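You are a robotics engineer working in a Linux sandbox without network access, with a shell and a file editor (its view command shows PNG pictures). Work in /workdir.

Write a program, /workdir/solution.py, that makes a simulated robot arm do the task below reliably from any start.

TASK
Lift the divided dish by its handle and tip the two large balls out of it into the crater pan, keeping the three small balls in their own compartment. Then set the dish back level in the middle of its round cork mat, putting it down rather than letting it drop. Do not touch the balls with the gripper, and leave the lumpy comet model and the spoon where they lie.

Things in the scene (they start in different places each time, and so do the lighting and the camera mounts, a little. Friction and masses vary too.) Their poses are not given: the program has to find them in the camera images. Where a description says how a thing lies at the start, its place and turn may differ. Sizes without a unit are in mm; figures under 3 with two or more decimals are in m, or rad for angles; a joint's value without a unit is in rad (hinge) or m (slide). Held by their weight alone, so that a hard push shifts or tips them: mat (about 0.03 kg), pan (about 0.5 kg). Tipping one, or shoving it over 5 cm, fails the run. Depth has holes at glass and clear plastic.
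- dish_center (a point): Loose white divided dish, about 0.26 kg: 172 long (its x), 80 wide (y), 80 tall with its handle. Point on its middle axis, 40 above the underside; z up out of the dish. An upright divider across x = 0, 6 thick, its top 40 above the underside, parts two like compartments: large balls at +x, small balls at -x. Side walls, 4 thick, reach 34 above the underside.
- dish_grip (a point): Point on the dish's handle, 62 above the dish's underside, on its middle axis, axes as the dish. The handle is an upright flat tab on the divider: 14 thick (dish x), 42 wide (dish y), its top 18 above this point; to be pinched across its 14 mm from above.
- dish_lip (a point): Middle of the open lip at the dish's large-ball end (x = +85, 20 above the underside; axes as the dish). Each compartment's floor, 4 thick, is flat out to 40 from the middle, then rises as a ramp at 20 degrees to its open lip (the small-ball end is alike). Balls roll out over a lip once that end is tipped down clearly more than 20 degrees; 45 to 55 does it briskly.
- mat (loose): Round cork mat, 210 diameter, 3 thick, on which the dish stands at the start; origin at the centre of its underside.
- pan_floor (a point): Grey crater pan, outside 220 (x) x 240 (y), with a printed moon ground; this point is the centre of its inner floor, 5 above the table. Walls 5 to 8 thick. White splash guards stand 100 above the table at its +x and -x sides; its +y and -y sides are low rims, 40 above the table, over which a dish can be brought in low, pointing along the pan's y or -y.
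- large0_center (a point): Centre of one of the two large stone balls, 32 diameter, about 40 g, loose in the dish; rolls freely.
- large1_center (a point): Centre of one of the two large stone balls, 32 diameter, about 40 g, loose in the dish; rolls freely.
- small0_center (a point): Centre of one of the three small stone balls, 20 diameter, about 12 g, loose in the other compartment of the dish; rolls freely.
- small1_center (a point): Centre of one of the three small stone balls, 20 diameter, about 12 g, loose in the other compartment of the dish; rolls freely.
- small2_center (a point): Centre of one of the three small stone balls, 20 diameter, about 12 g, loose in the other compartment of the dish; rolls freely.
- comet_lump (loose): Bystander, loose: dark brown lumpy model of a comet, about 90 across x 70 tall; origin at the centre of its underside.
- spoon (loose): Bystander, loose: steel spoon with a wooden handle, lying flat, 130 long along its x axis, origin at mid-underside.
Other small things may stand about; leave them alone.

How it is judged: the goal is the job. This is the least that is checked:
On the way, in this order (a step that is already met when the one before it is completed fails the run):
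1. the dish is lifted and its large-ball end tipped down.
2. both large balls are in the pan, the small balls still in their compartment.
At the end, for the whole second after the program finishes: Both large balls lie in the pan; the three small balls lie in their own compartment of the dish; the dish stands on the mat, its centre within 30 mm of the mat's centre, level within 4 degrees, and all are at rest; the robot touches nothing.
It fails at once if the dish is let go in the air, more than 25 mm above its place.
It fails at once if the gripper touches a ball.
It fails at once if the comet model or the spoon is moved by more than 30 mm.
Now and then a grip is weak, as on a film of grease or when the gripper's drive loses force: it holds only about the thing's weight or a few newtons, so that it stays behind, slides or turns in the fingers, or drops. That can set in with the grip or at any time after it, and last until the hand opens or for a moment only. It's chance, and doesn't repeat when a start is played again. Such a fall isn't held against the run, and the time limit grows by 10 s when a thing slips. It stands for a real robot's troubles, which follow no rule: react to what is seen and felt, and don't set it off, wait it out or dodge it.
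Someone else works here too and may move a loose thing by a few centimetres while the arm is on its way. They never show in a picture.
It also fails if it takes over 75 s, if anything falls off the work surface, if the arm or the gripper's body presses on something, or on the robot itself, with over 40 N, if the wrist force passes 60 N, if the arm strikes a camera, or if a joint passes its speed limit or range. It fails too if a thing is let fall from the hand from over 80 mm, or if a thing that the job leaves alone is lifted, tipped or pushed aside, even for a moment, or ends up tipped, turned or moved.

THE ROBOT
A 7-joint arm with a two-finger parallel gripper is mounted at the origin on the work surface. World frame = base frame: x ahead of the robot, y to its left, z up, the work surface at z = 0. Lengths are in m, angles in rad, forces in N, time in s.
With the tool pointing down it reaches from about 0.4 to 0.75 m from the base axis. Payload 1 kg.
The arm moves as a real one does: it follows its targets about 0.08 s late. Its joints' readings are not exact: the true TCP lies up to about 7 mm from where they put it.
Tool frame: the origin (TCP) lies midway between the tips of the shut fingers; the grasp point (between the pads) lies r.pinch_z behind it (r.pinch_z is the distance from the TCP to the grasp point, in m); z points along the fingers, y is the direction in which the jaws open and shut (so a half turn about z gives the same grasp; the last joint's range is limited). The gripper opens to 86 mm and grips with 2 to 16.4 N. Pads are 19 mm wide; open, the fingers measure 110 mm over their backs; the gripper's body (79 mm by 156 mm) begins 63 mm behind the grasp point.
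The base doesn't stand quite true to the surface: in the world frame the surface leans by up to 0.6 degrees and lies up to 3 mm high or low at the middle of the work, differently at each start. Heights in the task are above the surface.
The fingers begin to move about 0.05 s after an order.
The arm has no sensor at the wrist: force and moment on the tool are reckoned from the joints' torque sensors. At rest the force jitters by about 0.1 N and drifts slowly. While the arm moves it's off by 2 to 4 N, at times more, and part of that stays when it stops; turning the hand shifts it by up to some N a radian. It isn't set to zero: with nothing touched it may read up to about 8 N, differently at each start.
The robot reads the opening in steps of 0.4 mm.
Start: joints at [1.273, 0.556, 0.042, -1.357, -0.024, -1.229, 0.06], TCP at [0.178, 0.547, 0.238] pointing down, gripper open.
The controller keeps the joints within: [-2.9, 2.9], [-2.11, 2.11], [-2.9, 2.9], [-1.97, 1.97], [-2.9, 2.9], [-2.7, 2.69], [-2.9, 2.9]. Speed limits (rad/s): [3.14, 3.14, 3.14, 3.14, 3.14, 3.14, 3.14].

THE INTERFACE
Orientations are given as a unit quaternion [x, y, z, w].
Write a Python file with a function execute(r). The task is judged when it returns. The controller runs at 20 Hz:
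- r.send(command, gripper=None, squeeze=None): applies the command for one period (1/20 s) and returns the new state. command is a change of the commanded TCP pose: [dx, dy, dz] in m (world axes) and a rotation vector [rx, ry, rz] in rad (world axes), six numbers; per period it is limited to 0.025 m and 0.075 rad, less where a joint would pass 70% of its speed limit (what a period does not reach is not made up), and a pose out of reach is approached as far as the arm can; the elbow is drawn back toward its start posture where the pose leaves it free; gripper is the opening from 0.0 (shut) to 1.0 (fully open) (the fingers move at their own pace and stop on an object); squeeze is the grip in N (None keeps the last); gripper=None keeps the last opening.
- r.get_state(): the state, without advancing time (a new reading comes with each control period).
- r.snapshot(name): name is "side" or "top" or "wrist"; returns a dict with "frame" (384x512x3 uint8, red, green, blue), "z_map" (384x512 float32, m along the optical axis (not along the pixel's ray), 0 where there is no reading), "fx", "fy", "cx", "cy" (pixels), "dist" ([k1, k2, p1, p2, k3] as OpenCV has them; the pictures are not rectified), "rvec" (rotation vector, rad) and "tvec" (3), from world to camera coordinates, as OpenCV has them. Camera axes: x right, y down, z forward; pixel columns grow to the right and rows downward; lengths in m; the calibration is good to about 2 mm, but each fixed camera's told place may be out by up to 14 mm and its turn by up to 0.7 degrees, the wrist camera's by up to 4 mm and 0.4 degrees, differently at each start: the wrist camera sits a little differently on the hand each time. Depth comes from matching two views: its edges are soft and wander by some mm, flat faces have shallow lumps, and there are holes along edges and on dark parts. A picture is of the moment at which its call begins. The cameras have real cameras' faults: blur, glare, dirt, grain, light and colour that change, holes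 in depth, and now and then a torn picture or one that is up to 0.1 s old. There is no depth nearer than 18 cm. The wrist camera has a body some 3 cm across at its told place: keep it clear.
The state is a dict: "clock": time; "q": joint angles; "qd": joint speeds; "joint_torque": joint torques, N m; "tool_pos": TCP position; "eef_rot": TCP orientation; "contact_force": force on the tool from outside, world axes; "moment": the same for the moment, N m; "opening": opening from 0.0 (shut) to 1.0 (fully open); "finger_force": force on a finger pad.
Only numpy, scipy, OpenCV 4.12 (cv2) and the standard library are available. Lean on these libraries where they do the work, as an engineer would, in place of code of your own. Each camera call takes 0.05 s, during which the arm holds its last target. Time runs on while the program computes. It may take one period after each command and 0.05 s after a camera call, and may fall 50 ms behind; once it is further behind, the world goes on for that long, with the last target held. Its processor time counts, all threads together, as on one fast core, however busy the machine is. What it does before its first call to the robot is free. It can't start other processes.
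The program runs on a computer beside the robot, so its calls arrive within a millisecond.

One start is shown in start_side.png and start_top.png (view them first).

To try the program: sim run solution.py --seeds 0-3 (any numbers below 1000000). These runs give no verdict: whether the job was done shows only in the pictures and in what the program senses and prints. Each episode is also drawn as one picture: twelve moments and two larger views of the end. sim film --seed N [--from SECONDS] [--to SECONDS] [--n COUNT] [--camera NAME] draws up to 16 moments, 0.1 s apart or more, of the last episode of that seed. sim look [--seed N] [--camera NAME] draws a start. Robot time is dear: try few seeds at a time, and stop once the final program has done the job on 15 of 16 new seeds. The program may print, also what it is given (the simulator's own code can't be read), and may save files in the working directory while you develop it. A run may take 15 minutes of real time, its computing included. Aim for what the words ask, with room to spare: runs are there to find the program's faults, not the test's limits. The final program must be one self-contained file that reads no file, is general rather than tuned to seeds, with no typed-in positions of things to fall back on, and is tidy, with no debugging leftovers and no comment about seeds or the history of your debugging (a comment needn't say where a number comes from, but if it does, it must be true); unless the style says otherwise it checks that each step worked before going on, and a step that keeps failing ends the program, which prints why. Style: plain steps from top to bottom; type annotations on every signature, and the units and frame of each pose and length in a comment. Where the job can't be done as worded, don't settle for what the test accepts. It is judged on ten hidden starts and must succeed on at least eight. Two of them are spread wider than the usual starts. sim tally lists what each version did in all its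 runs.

View /workdir/start_side.png

View /workdir/start_top.png

```bash
cd /workdir; ls -la; sim --help; sim run --help; sim look --help; sim film --help; python3 -V; nproc
```

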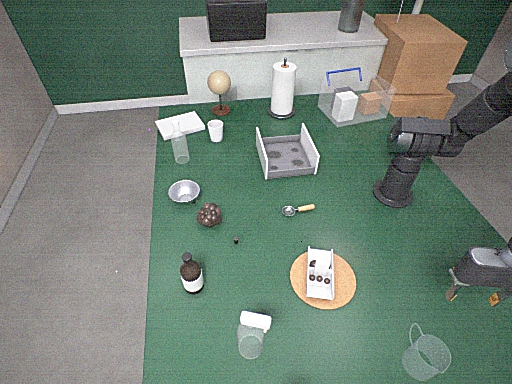

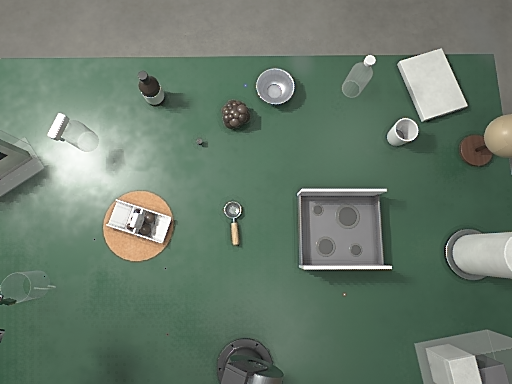

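```text
total 632
drwxr-xr-x  3 agent agent   4096 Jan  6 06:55 .
drwxr-xr-x 23 root  root    4096 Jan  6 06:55 ..
drwxr-xr-x  2 agent agent   4096 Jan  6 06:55 pics
-rw-r--r--  1 agent agent 417057 Jan  1  1970 start_side.png
-rw-r--r--  1 agent agent 216917 Jan  1  1970 start_top.png
usage: sim [-h] {run,look,film,tally} ...

positional arguments:
  {run,look,film,tally}

options:
  -h, --help            show this help message and exit
usage: sim run [-h] [--seeds SEEDS] [--film] program

positional arguments:
  program

options:
  -h, --help     show this help message and exit
  --seeds SEEDS
  --film
usage: sim look [-h] [--seed SEED] [--camera CAMERA]

options:
  -h, --help       show this help message and exit
  --seed SEED
  --camera CAMERA
usage: sim film [-h] [--seed SEED] [--from START] [--to STOP] [--n N]
                [--camera CAMERA]

options:
  -h, --help       show this help message and exit
  --seed SEED
  --from START
  --to STOP
  --n N
  --camera CAMERA
Python 3.13.15
4
```

```bash
cd /workdir; for s in 1 2 3 4 5 6; do sim look --seed $s --camera top; done; sim look --seed 1 --camera wrist; ls pics
```

```bash
cd /workdir; mkdir -p data; cat > grab.py <<'E'
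import numpy as np, pickle, time
def execute(r):
    s=r.get_state(); print(s, r.pinch_z, [a for a in dir(r) if a[0]!='_'])
    d={n:r.snapshot(n) for n in ('top','side','wrist')}
    for n in d: print(n,{k:v for k,v in d[n].items() if k not in('frame','z_map')})
    d['s']=s
    pickle.dump(d,open('/workdir/data/g%d.pkl'%int(time.time()*1000),'wb'))
E
time sim run grab.py --seeds 0; ls data pics
```

```text
picture: /workdir/pics/look_1.png
picture: /workdir/pics/look_2.png
picture: /workdir/pics/look_3.png
picture: /workdir/pics/look_4.png
picture: /workdir/pics/look_5.png
picture: /workdir/pics/look_6.png
picture: /workdir/pics/look_7.png
look_1.png
look_2.png
look_3.png
look_4.png
look_5.png
look_6.png
look_7.png
```

```text
seed 0: ran (1.45 s)
  peaks (forces smoothed over 0.04 s; joint_speed as a share of its limit): {'wrist_N': 0.13, 'joint_speed': 0.0}
  printed:
    {'clock': 0.0, 'q': array([ 1.27254107,  0.5558658 ,  0.04361287, -1.35714202, -0.0215788 ,
           -1.22946762,  0.06033402]), 'qd': array([-0.00594499, -0.00084401, -0.00386881,  0.00209107, -0.00241351,
           -0.00011071,  0.00028779]), 'joint_torque': array([  0.58536407, -41.10685498,  -1.34487398,  12.58629835,
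            -0.34455145,  -0.38832623,  -0.06468219]), 'tool_pos': array([0.17677231, 0.54706302, 0.2382068 ]), 'eef_rot': array([ 0.80905864,  0.58772638, -0.00099099, -0.00091811]), 'contact_force': array([ 1.32515863,  1.04965681, -1.66266129]), 'moment': array([ 0.12662386, -0.29385393, -0.08567896]), 'finger_force': 0.0, 'opening': 1.0016366612111294} 0.0115 ['Unreachable', 'get_state', 'pinch_z', 'send', 'snapshot']
    top {'fx': 389.408, 'fy': 389.408, 'cx': 253.036, 'cy': 173.66, 'dist': array([0., 0., 0., 0., 0.]), 'rvec': array([ 2.0779002 , -2.14642091,  0.20943057]), 'tvec': array([-0.01665482,  0.56519998,  1.10113376])}
    side {'fx': 313.264, 'fy': 312.904, 'cx': 255.836, 'cy': 190.708, 'dist': array([-0.05389,  0.05909, -0.00084,  0.00067, -0.01916]), 'rvec': array([ 0.2859068 ,  2.80963502, -1.12788753]), 'tvec': array([ 0.54902777, -0.0091018 ,  1.25505546])}
    wrist {'fx': 486.56000000000006, 'fy': 486.56000000000006, 'cx': 249.1, 'cy': 198.3, 'dist': array([0.0151, 0.    , 0.    , 0.    , 0.    ]), 'rvec': array([-2.79703079,  0.44222289,  0.07288429]), 'tvec': array([0.02467153, 0.50803596, 0.56698839])}
1 run
data:
g1799218588867.pkl

pics:
look_1.png
look_2.png
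look_3.png
look_4.png
look_5.png
look_6.png
look_7.png

real	0m3.558s
user	0m0.028s
sys	0m0.004s
```

```bash
cd /workdir; python3 -c "
import cv2,numpy as np
I=[cv2.imread(f'pics/look_{i}.png') for i in range(1,8)]
print([i.shape for i in I])
cv2.imwrite('m.png',np.vstack([np.hstack(I[0:3]),np.hstack(I[3:6])]))
"; python3 -c "import matplotlib; print('mpl')"; sim tally
```

View /workdir/m.png

View /workdir/pics/look_7.png

```text
[(384, 512, 3), (384, 512, 3), (384, 512, 3), (384, 512, 3), (384, 512, 3), (384, 512, 3), (384, 512, 3)]
version 1, grab.py: 1 runs, on seeds 0; peak wrist force 0 N, highest fall 0 mm, largest shift of a thing to be left alone 0 mm
The program as it stands hasn't run.
Traceback (most recent call last):
  File "<string>", line 1, in <module>
    import matplotlib; print('mpl')
    ^^^^^^^^^^^^^^^^^
ModuleNotFoundError: No module named 'matplotlib'
```

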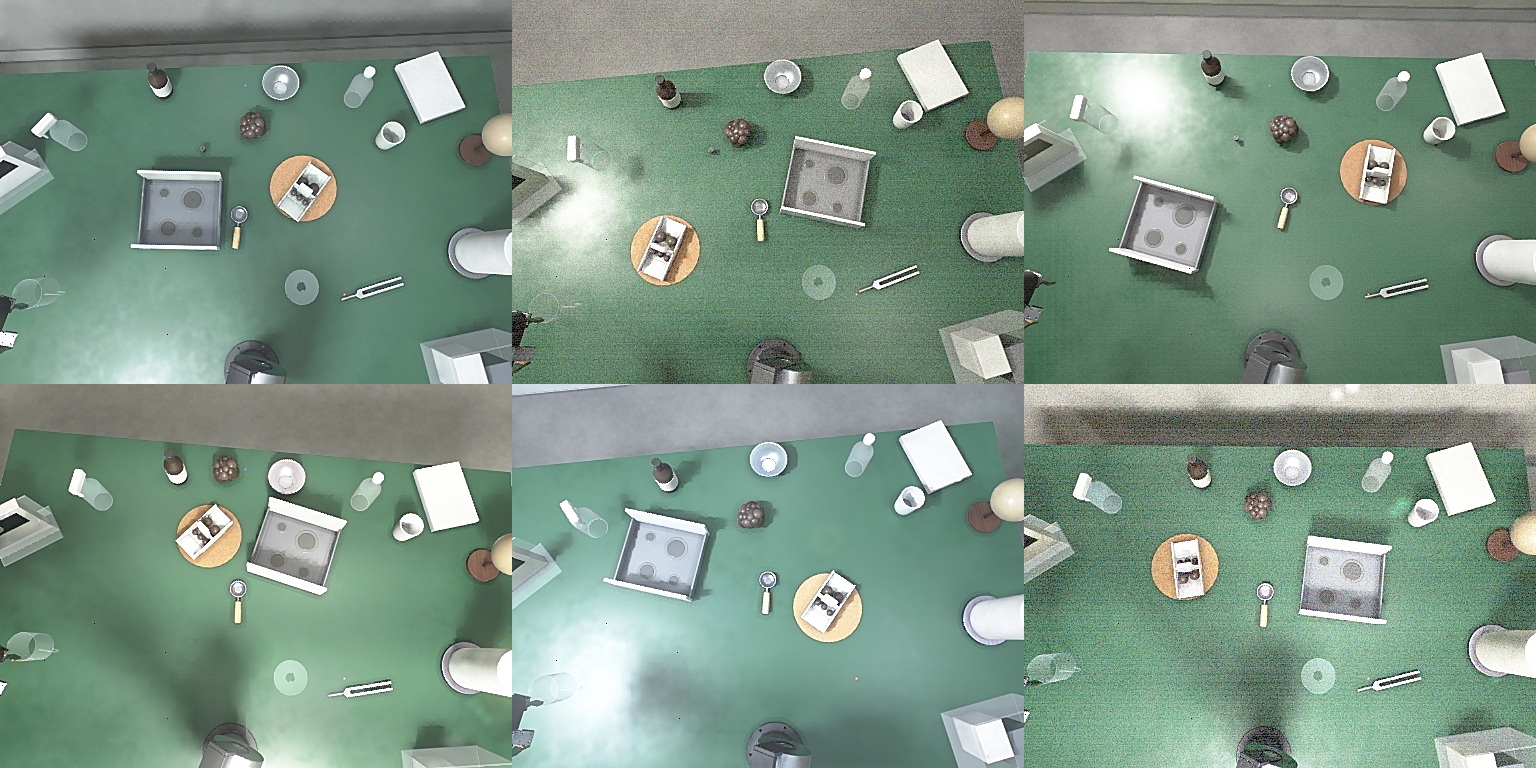

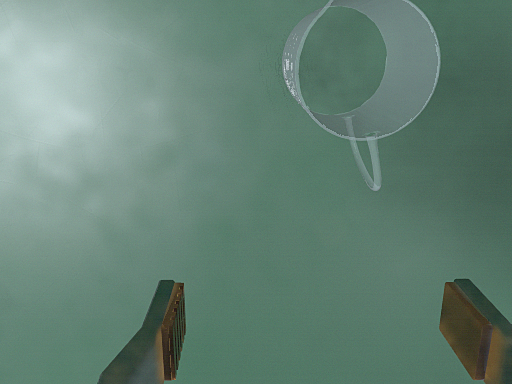

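```bash
cd /workdir; cat > u.py <<'E'
import cv2,numpy as np,pickle,glob
from scipy.spatial.transform import Rotation as R
np.set_printoptions(precision=4,suppress=True,linewidth=150)
def cloud(s):
    K=np.array([[s['fx'],0,s['cx']],[0,s['fy'],s['cy']],[0,0,1]])
    v,u=np.mgrid[:384,:512]
    n=cv2.undistortPoints(np.stack([u,v],-1).reshape(-1,1,2).astype(np.float32),K,s['dist']).reshape(384,512,2)
    z=s['z_map'][...,None]
    P=np.concatenate([n*z,z],-1)
    return (P-s['tvec'])@R.from_rotvec(s['rvec']).as_matrix()
def hv(s,lo=-.01,hi=.11):
    P=cloud(s); h=cv2.applyColorMap(np.clip((P[...,2]-lo)/(hi-lo)*255,0,255).astype(np.uint8),cv2.COLORMAP_TURBO); h[s['z_map']==0]=0
    return np.hstack([s['frame'][...,::-1],h])
E
python3 -c "
from u import *
d=pickle.load(open(glob.glob('data/g*')[0],'rb'))
cv2.imwrite('m.png',np.vstack([hv(d[n]) for n in ('top','side','wrist')]))
s=d['s'];T=R.from_quat(s['eef_rot']).as_matrix();print(T)
for n in('top','side','wrist'):
  M=R.from_rotvec(d[n]['rvec']).as_matrix();c=-M.T@d[n]['tvec'];print(n,c,M)
print(T.T@(c-s['tool_pos']),T.T@M.T)
"
```

View /workdir/m.png

```text
[[ 0.3092  0.951  -0.0027]
 [ 0.951  -0.3092  0.0003]
 [-0.0005 -0.0027 -1.    ]]
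top [ 0.3311 -0.0371  1.1922] [[-0.0316 -0.9995 -0.0083]
 [-0.979   0.0326 -0.2012]
 [ 0.2014  0.0018 -0.9795]]
side [0.7415 0.737  0.8853] [[-0.9773  0.2105  0.0232]
 [ 0.1361  0.7079 -0.693 ]
 [-0.1623 -0.6742 -0.7205]]
wrist [0.1805 0.6332 0.383 ] [[ 0.9511 -0.3088 -0.0022]
 [-0.2932 -0.9051  0.308 ]
 [-0.0971 -0.2923 -0.9514]]
[ 0.083  -0.0234 -0.1448] [[ 0.0004 -0.9515 -0.3075]
 [ 1.      0.0002  0.0006]
 [-0.0005 -0.3075  0.9515]]
```

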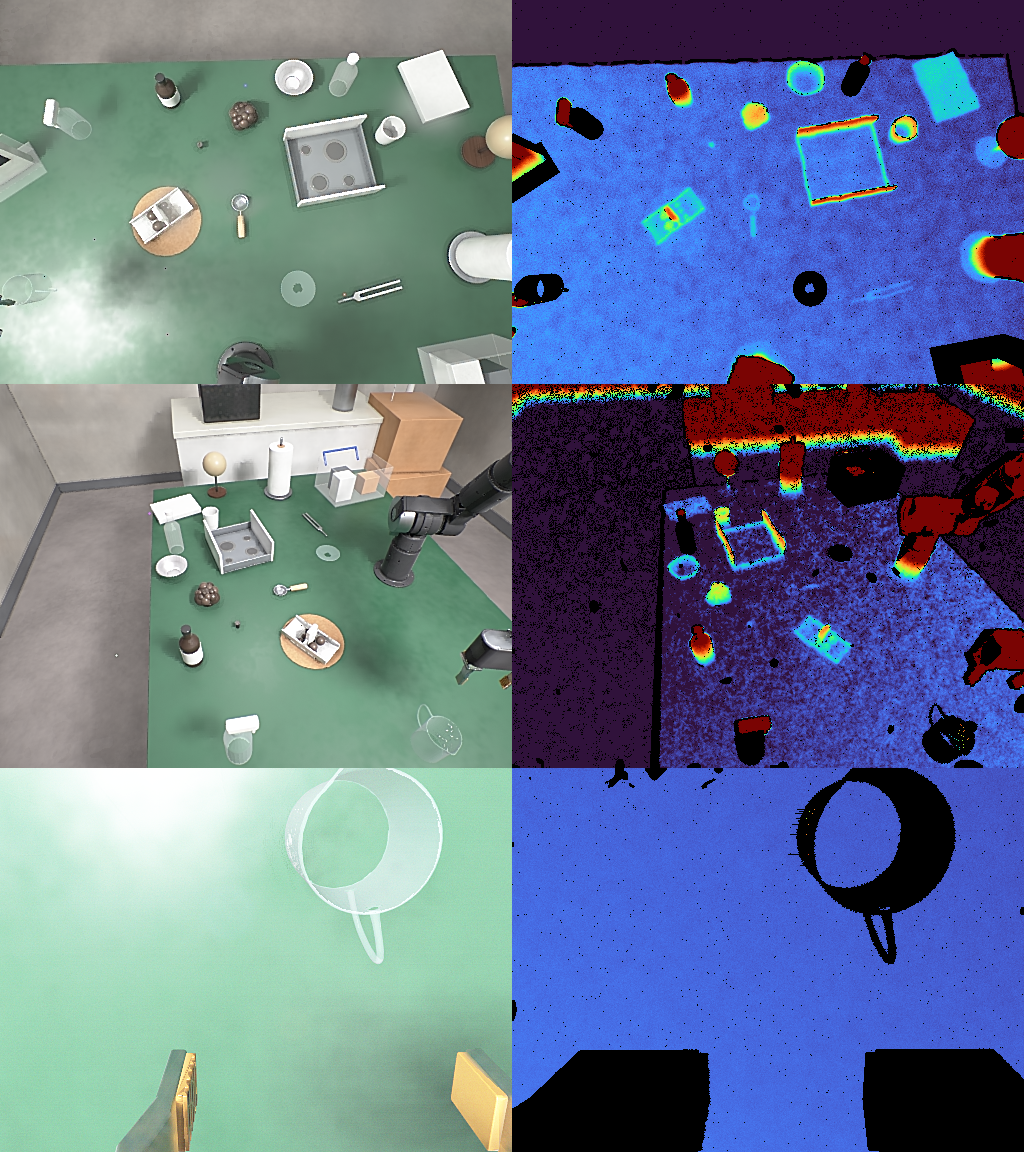

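```bash
cd /workdir; cat > explore.py <<'E'
import numpy as np, pickle, time, cv2
from scipy.spatial.transform import Rotation as R
def cloud(s):
    K=np.array([[s['fx'],0,s['cx']],[0,s['fy'],s['cy']],[0,0,1]])
    v,u=np.mgrid[:384,:512]
    n=cv2.undistortPoints(np.stack([u,v],-1).reshape(-1,1,2).astype(np.float32),K,s['dist']).reshape(384,512,2)
    z=s['z_map'][...,None]
    return (np.concatenate([n*z,z],-1)-s['tvec'])@R.from_rotvec(s['rvec']).as_matrix()
def down(y): return R.from_euler('z',y)*R.from_euler('x',np.pi)
def execute(r):
    L=[];S=[]
    def snap():
        S.append({n:r.snapshot(n) for n in ('top','side','wrist')}|{'s':r.get_state()})
    def move(p,rot,T):
        s=r.get_state(); dp=np.array(p)-s['tool_pos']; dr=(rot*R.from_quat(s['eef_rot']).inv()).as_rotvec()
        t=np.linspace(0,1,int(T*20)+1); u=np.diff(t**3*(10-15*t+6*t*t))
        for k in list(u)+[0]*6: L.append(r.send(np.r_[dp,dr]*k))
        s=L[-1];print(np.round(s['tool_pos']-p,4),np.round((rot*R.from_quat(s['eef_rot']).inv()).magnitude(),4),np.round(s['q'],2),np.round(s['contact_force'],1))
    snap(); t=S[0]['top']; P=cloud(t); hsv=cv2.cvtColor(cv2.blur(t['frame'],(3,3)),cv2.COLOR_RGB2HSV)
    m=(hsv[...,0]>6)&(hsv[...,0]<22)&(hsv[...,1]>60)&(abs(P[...,2])<.025)&(abs(P[...,1])<.45)&(P[...,0]>.3)
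    c=np.median(P[m],0); print(c); a=np.arctan2(c[1],c[0])
    move([.178,.547,.3],down(1.256),1)
    move([c[0],c[1],.26],down(a),3.5);snap()
    move([c[0],c[1],.17],down(a),1);snap()
    move([c[0],c[1],.12],down(a+.8),1.5);snap()
    move([.55,-np.sign(c[1])*.22,.3],down(0),3);snap()
    move([.55,0,.3],R.from_euler('x',.87)*down(0),3)
    move([.55,0,.3],R.from_euler('x',-.87)*down(0),4)
    move([.5,0,.35],R.from_euler('y',-.4)*down(.5),3)
    pickle.dump((L,S),open('/workdir/data/e%d.pkl'%int(time.time()*1000),'wb'))
E
time sim run explore.py --seeds 1-2; ls data pics
```

```text
seed 1: ran (24.45 s)
  peaks (forces smoothed over 0.04 s; joint_speed as a share of its limit): {'wrist_N': 1.55, 'joint_speed': 0.29}
  printed:
    [ 0.5240538  -0.16184876 -0.00675702]
    [ 0.0015 -0.0001  0.0059] 0.0101 [ 1.26  0.51  0.06 -1.24 -0.03 -1.39  0.06] [ 0.5 -1.5  0.8]
    [ 0.0014  0.     -0.0003] 0.0012 [-0.1   0.57 -0.26 -1.33  0.14 -1.27 -0.07] [-6.5  0.6  1.2]
    [-0.0005  0.0001 -0.0011] 0.0016 [-0.16  0.62 -0.16 -1.49  0.11 -1.04 -0.04] [-6.5  0.2  0.8]
    [0.0001 0.0001 0.0015] 0.0042 [-0.29  0.63  0.05 -1.61 -0.04 -0.91 -0.73] [-3.8 -2.2  0.8]
    [0.0006 0.0012 0.0006] 0.002 [ 0.39  0.56  0.06 -1.17 -0.03 -1.41  0.44] [-5.1 -2.8 -0.6]
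    [ 0.0016 -0.0015  0.0008] 0.002 [-0.55  0.61  0.28 -1.31  0.66 -1.56 -0.41] [-5.7 -3.2 -4.9]
    [-0.0015 -0.0004 -0.0004] 0.0052 [ 0.53  0.7  -0.18 -1.38 -0.69 -1.48  0.59] [-5.7  1.6  1.4]
    [-0.0012  0.0001  0.    ] 0.0023 [ 0.19  0.12 -0.15 -1.74 -0.   -0.89 -0.45] [-4.8 -1.1  0.7]
seed 2: ran (24.45 s)
  peaks (forces smoothed over 0.04 s; joint_speed as a share of its limit): {'wrist_N': 0.83, 'joint_speed': 0.28}
  printed:
    [0.38028915 0.26219223 0.01357598]
    [ 0.0014 -0.0005  0.0001] 0.0028 [ 1.26  0.52  0.06 -1.24 -0.03 -1.39  0.07] [-0.3 -1.  -0.4]
    [-0.     0.    -0.001] 0.0019 [ 0.78  0.36 -0.17 -1.63  0.07 -1.16 -0.01] [-0.2 -1.4 -1.3]
    [0.0006 0.0003 0.0021] 0.0048 [ 0.76  0.45 -0.15 -1.78  0.08 -0.91 -0.02] [-0.9 -2.1 -2.1]
    [-0.0008 -0.001  -0.001 ] 0.0029 [ 0.65  0.49  0.01 -1.88 -0.01 -0.77 -0.74] [ 0.3 -1.1 -1.9]
    [ 0.0025  0.0011 -0.0009] 0.0015 [-0.26  0.61 -0.14 -1.11  0.08 -1.43 -0.39] [-1.2 -1.7 -2. ]
    [-0.0002  0.0007  0.    ] 0.0031 [-0.56  0.6   0.3  -1.32  0.66 -1.55 -0.41] [-2.4 -0.3 -2.1]
    [-0.0005 -0.0009  0.0007] 0.005 [ 0.52  0.7  -0.17 -1.38 -0.69 -1.48  0.58] [-2.4 -0.1 -1. ]
    [-0.0012  0.0001  0.0001] 0.0021 [ 0.19  0.12 -0.14 -1.74 -0.   -0.89 -0.45] [-1.9 -2.1 -0.7]
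seed 1 drawn, picture: /workdir/pics/film_3_1.png
seed 2 drawn, picture: /workdir/pics/film_3_2.png
2 run
data:
e1799218762768.pkl
e1799218763508.pkl
g1799218588867.pkl

pics:
film_3_1.png
film_3_2.png
look_1.png
look_2.png
look_3.png
look_4.png
look_5.png
look_6.png
look_7.png

real	0m22.928s
user	0m0.025s
sys	0m0.008s
```

```bash
cd /workdir; python3 -c "
from u import *
rows=[]
D=[pickle.load(open(f,'rb'))[1] for f in sorted(glob.glob('data/e*'))]
cv2.imwrite('m.png',np.vstack([np.hstack([hv(S[i]['wrist']) for S in D]) for i in (1,2,3,4)]))
"
cat > kin.py <<'E'
from u import *
from scipy.optimize import least_squares
L=sum([pickle.load(open(f,'rb'))[0] for f in sorted(glob.glob('data/e*'))],[])[::5]
Q=np.array([s['q'] for s in L]);P=np.array([s['tool_pos'] for s in L]);O=R.from_quat([s['eef_rot'] for s in L])
def fk(Q,a):
    M=R.identity(len(Q));p=np.zeros((len(Q),3))
    for i,(ax,sg) in enumerate(zip('zyzyzyz',[1,1,1,-1,1,-1,1])):
        M=M*R.from_euler(ax,sg*Q[:,i:i+1]); 
        if i in(0,2,4,6): p=p+M.apply([0,0,a[i//2]])
        if i==2: p=p+M.apply([a[4],0,0])
        if i==3: p=p+M.apply([a[5],0,0])
    return p,M
f=least_squares(lambda a:(fk(Q,a)[0]-P).ravel(),[.3,.4,.4,.2,0,0]);print(f.x,np.abs(f.fun).max())
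e=(fk(Q,f.x)[1].inv()*O).as_rotvec();print(e[::20])
E
python3 kin.py
```

View /workdir/m.png

View /workdir/pics/film_3_1.png

```text
[0.2928 0.4755 0.3374 0.3021 0.0148 0.0371] 0.04059924402689452
[[ 0.     -0.      3.1416]
 [-0.      0.      3.1416]
 [ 0.      0.      3.1416]
 [ 0.      0.      3.1416]
 [-0.      0.      3.1416]
 [ 0.     -0.      3.1416]
 [ 0.     -0.     -3.1416]
 [-0.     -0.      3.1416]
 [-0.     -0.      3.1416]]
```

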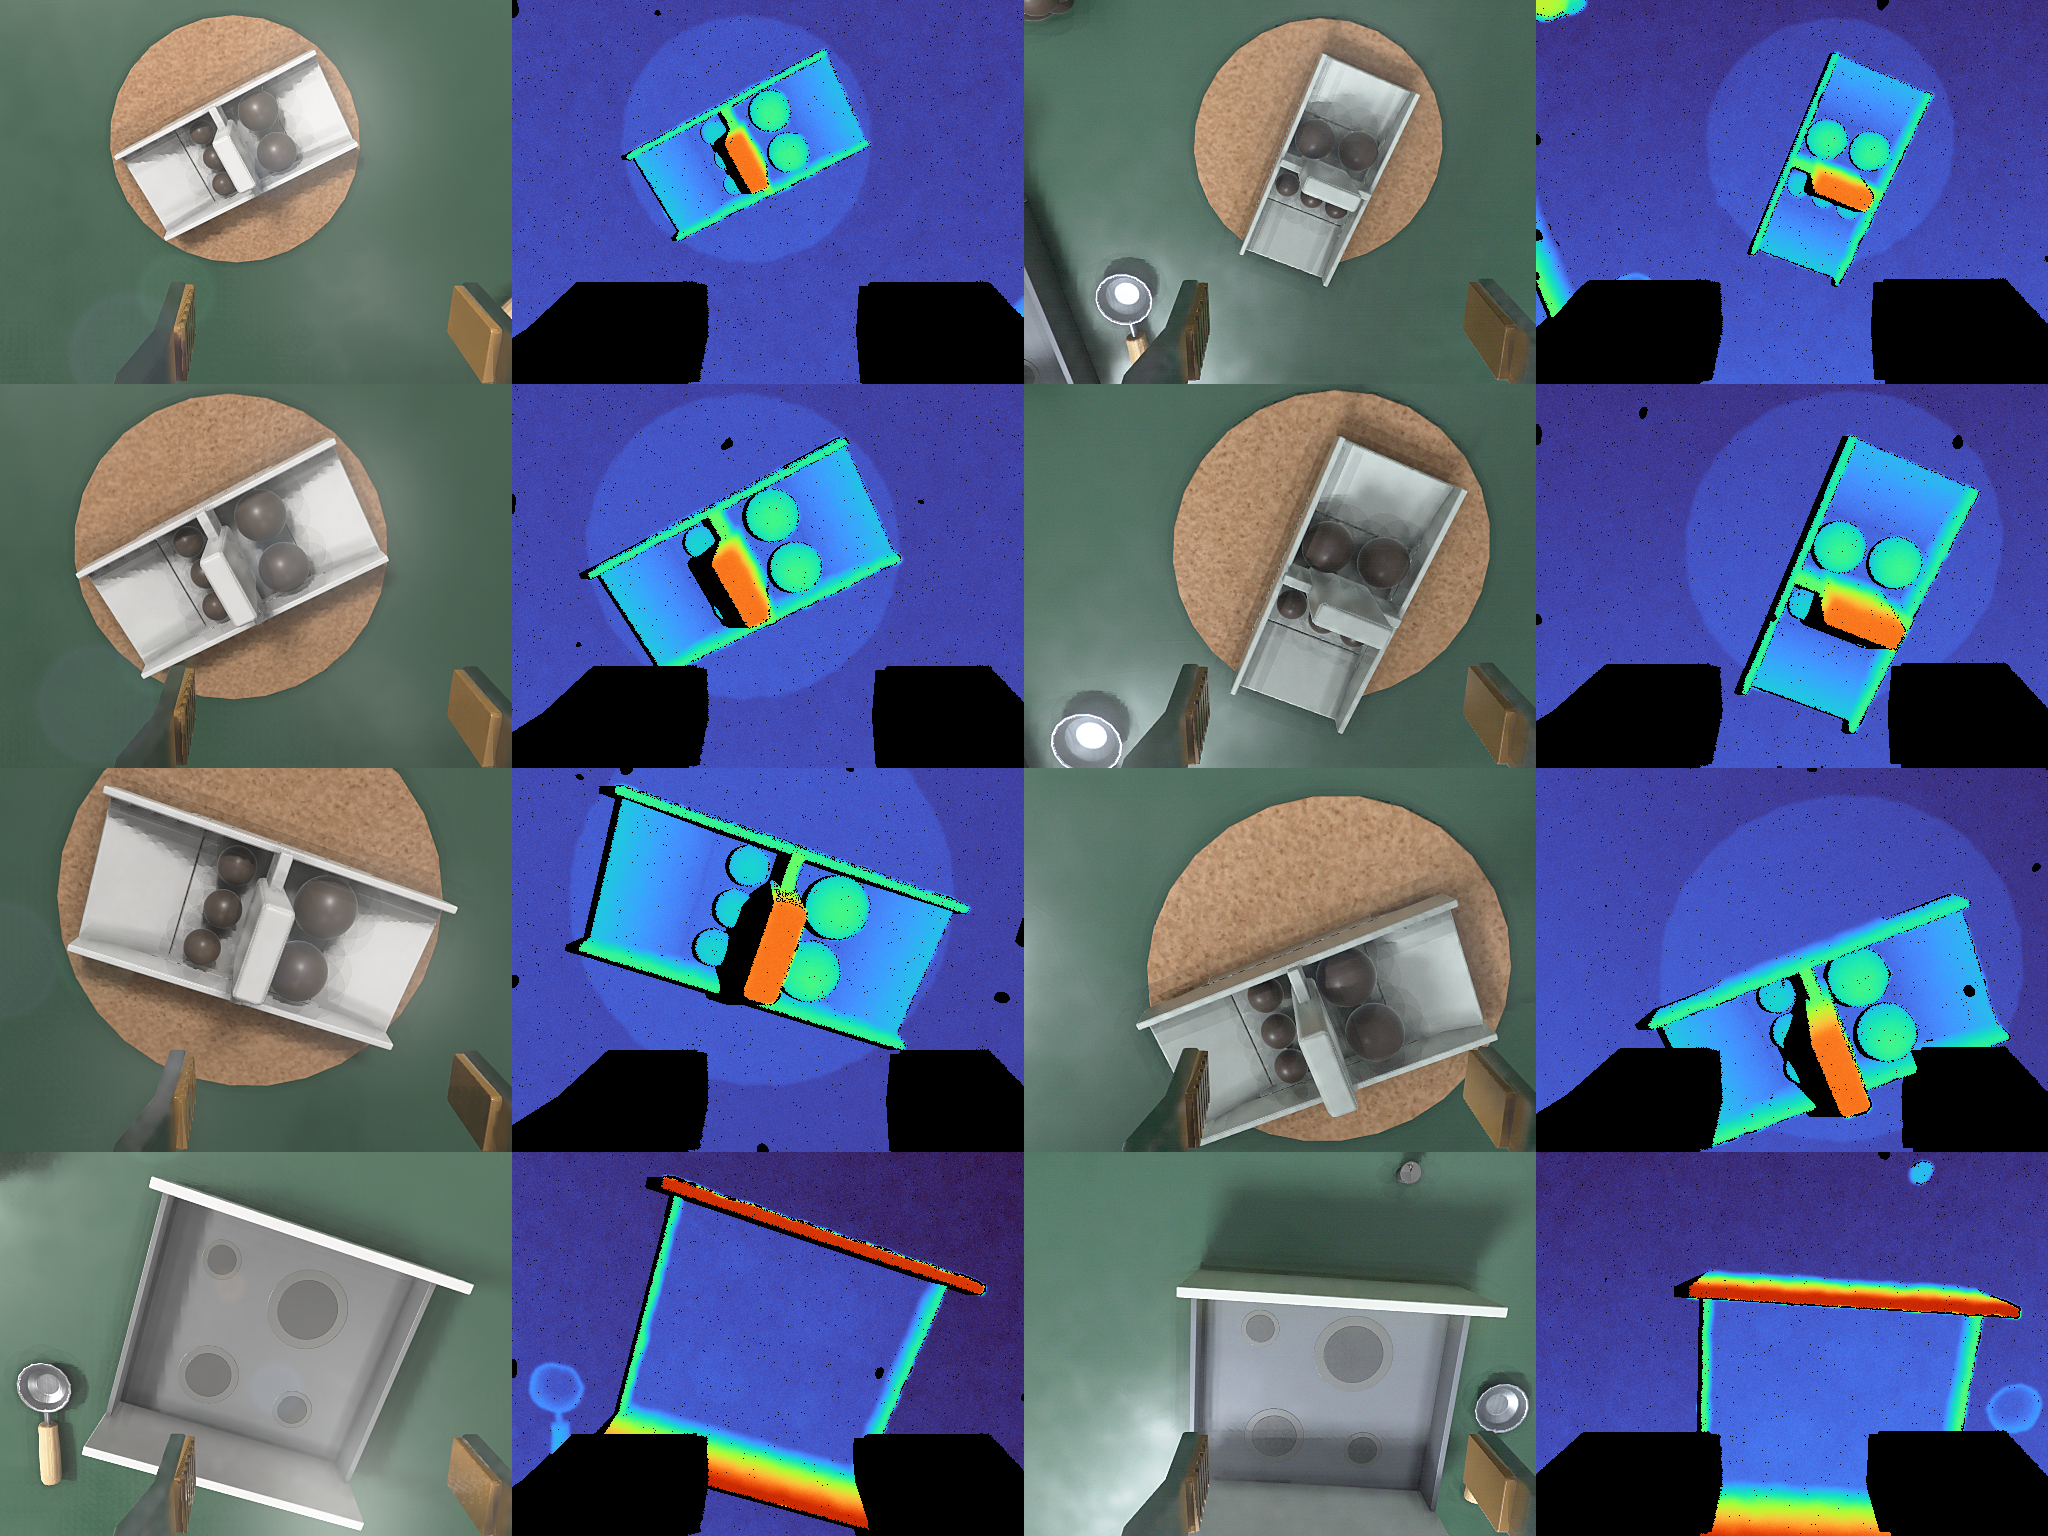

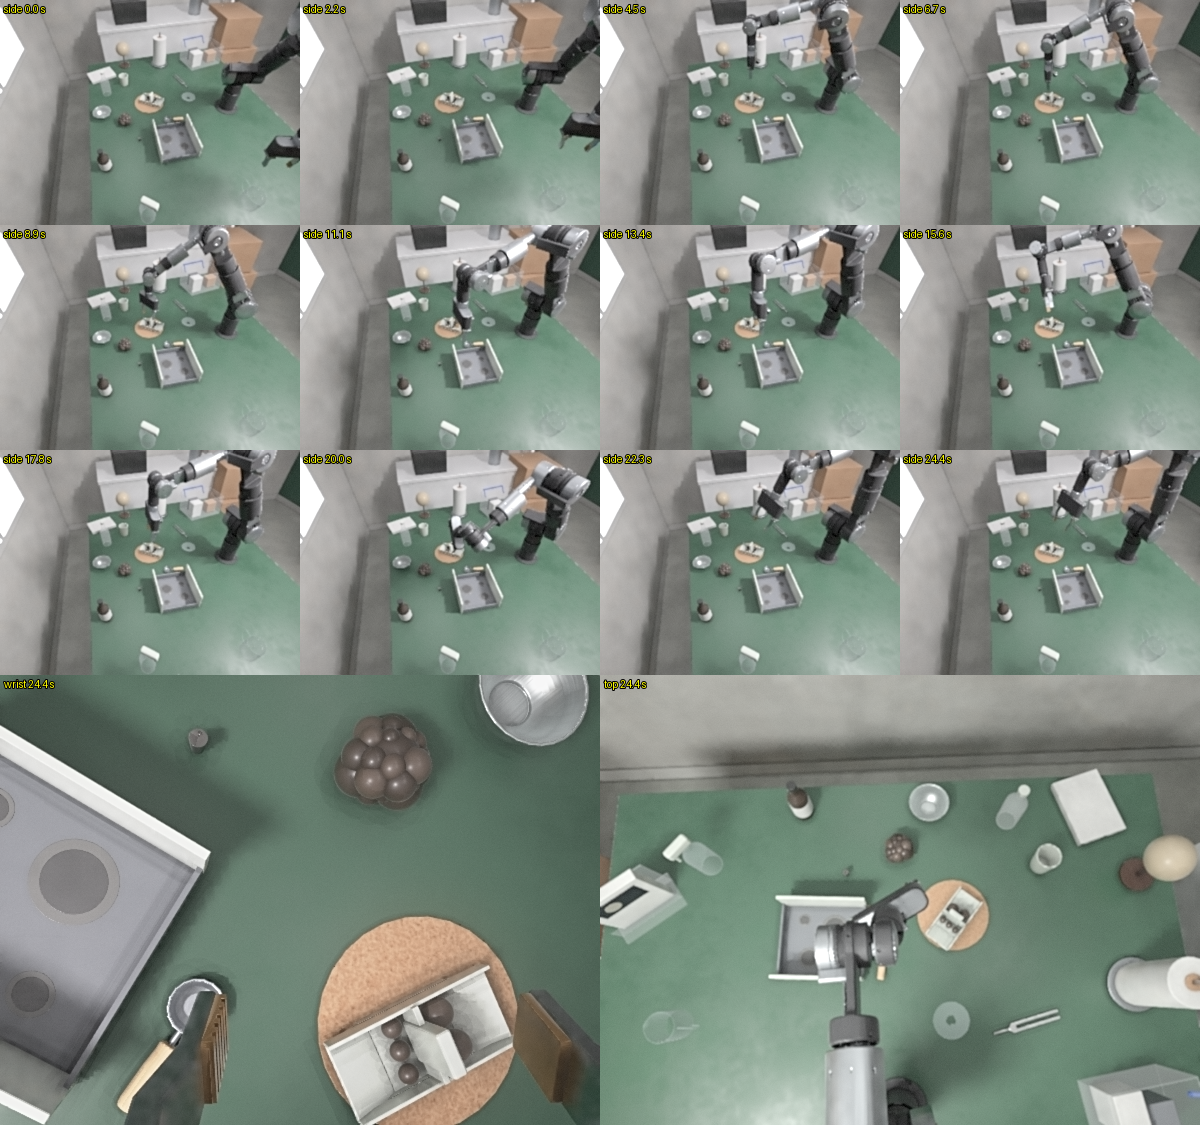

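```bash
cd /workdir; cat > kin.py <<'E'
from u import *
from scipy.optimize import least_squares
L=sum([pickle.load(open(f,'rb'))[0] for f in sorted(glob.glob('data/e*'))],[])[::3]
Q=np.array([s['q'] for s in L]);P=np.array([s['tool_pos'] for s in L]);O=R.from_quat([s['eef_rot'] for s in L])
def fk(Q,a):
    a=a.reshape(-1,3)
    M=R.identity(len(Q));p=np.zeros((len(Q),3))
    for i,(ax,sg) in enumerate(zip('zyzyzyz',[1,1,1,-1,1,-1,1])):
        M=M*R.from_euler(ax,sg*Q[:,i:i+1]); 
        if i%2==0: p=p+M.apply(a[i//2])
    return p,M
f=least_squares(lambda a:np.r_[(fk(Q,a)[0]-P).ravel(),1e-4*a],np.zeros(12));print(f.x.reshape(-1,3),np.abs(f.fun).max())
for s in L[20:45]:print(s['clock'],s['tool_pos'],s['contact_force'])
E
python3 kin.py
```

```text
[[ 0.      0.0943  0.2822]
 [ 0.     -0.0725  0.4531]
 [ 0.     -0.0459  0.3519]
 [-0.     -0.      0.3092]] 4.5312999908957915e-05
3.2 [0.2731 0.414  0.2818] [-0.8005 -0.8309 -1.591 ]
3.35 [0.2893 0.3912 0.2786] [ 0.7676 -1.024  -1.6483]
3.5 [0.3051 0.3688 0.2754] [-0.5024 -2.4621 -1.2908]
3.65 [0.3202 0.3474 0.2723] [-1.0566 -0.7991 -2.1872]
3.8 [0.3342 0.3276 0.2695] [-0.9058 -0.5799 -0.3974]
3.95 [0.3466 0.31   0.267 ] [-1.0283 -1.0287 -1.4884]
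4.1 [0.3572 0.2951 0.2651] [ 0.2574 -1.5764 -1.5498]
4.25 [0.3657 0.283  0.2639] [-0.3585 -0.6545 -1.4723]
4.4 [0.3722 0.2739 0.2631] [ 1.59   -0.4698 -0.7837]
4.55 [0.3767 0.2674 0.2624] [-0.6624 -0.5131 -0.1952]
4.7 [0.3796 0.2627 0.2619] [-0.2872 -1.6913 -1.1039]
4.85 [0.3803 0.2616 0.261 ] [ 0.4321 -1.1362 -1.6969]
5.0 [0.3803 0.2621 0.2603] [ 0.286  -0.9961 -1.7042]
5.15 [0.3802 0.2623 0.2595] [ 0.1519 -1.4011 -1.5618]
5.45 [0.3803 0.2622 0.2588] [-0.3134 -1.275  -0.983 ]
5.6 [0.3805 0.2624 0.2572] [-0.7755 -1.0358 -1.0511]
5.75 [0.381  0.2624 0.2502] [-1.4361 -2.1421 -0.345 ]
5.9 [0.3815 0.2616 0.2297] [-2.3023  0.0993 -1.1135]
6.05 [0.3814 0.2616 0.2048] [-1.636  -0.8215 -1.7143]
6.2 [0.3812 0.2615 0.1845] [ 0.181  -1.5792 -1.803 ]
6.35 [0.3808 0.2619 0.1738] [-0.0209 -2.5892 -2.4322]
6.5 [0.381  0.2623 0.1724] [-1.1188 -2.192  -2.3615]
6.65 [0.3809 0.2625 0.1722] [-1.111  -1.8894 -2.0792]
6.95 [0.3804 0.2622 0.1715] [-0.5191 -1.7253 -1.9473]
7.1 [0.3802 0.2627 0.1707] [-1.4206 -2.168  -1.5848]
```

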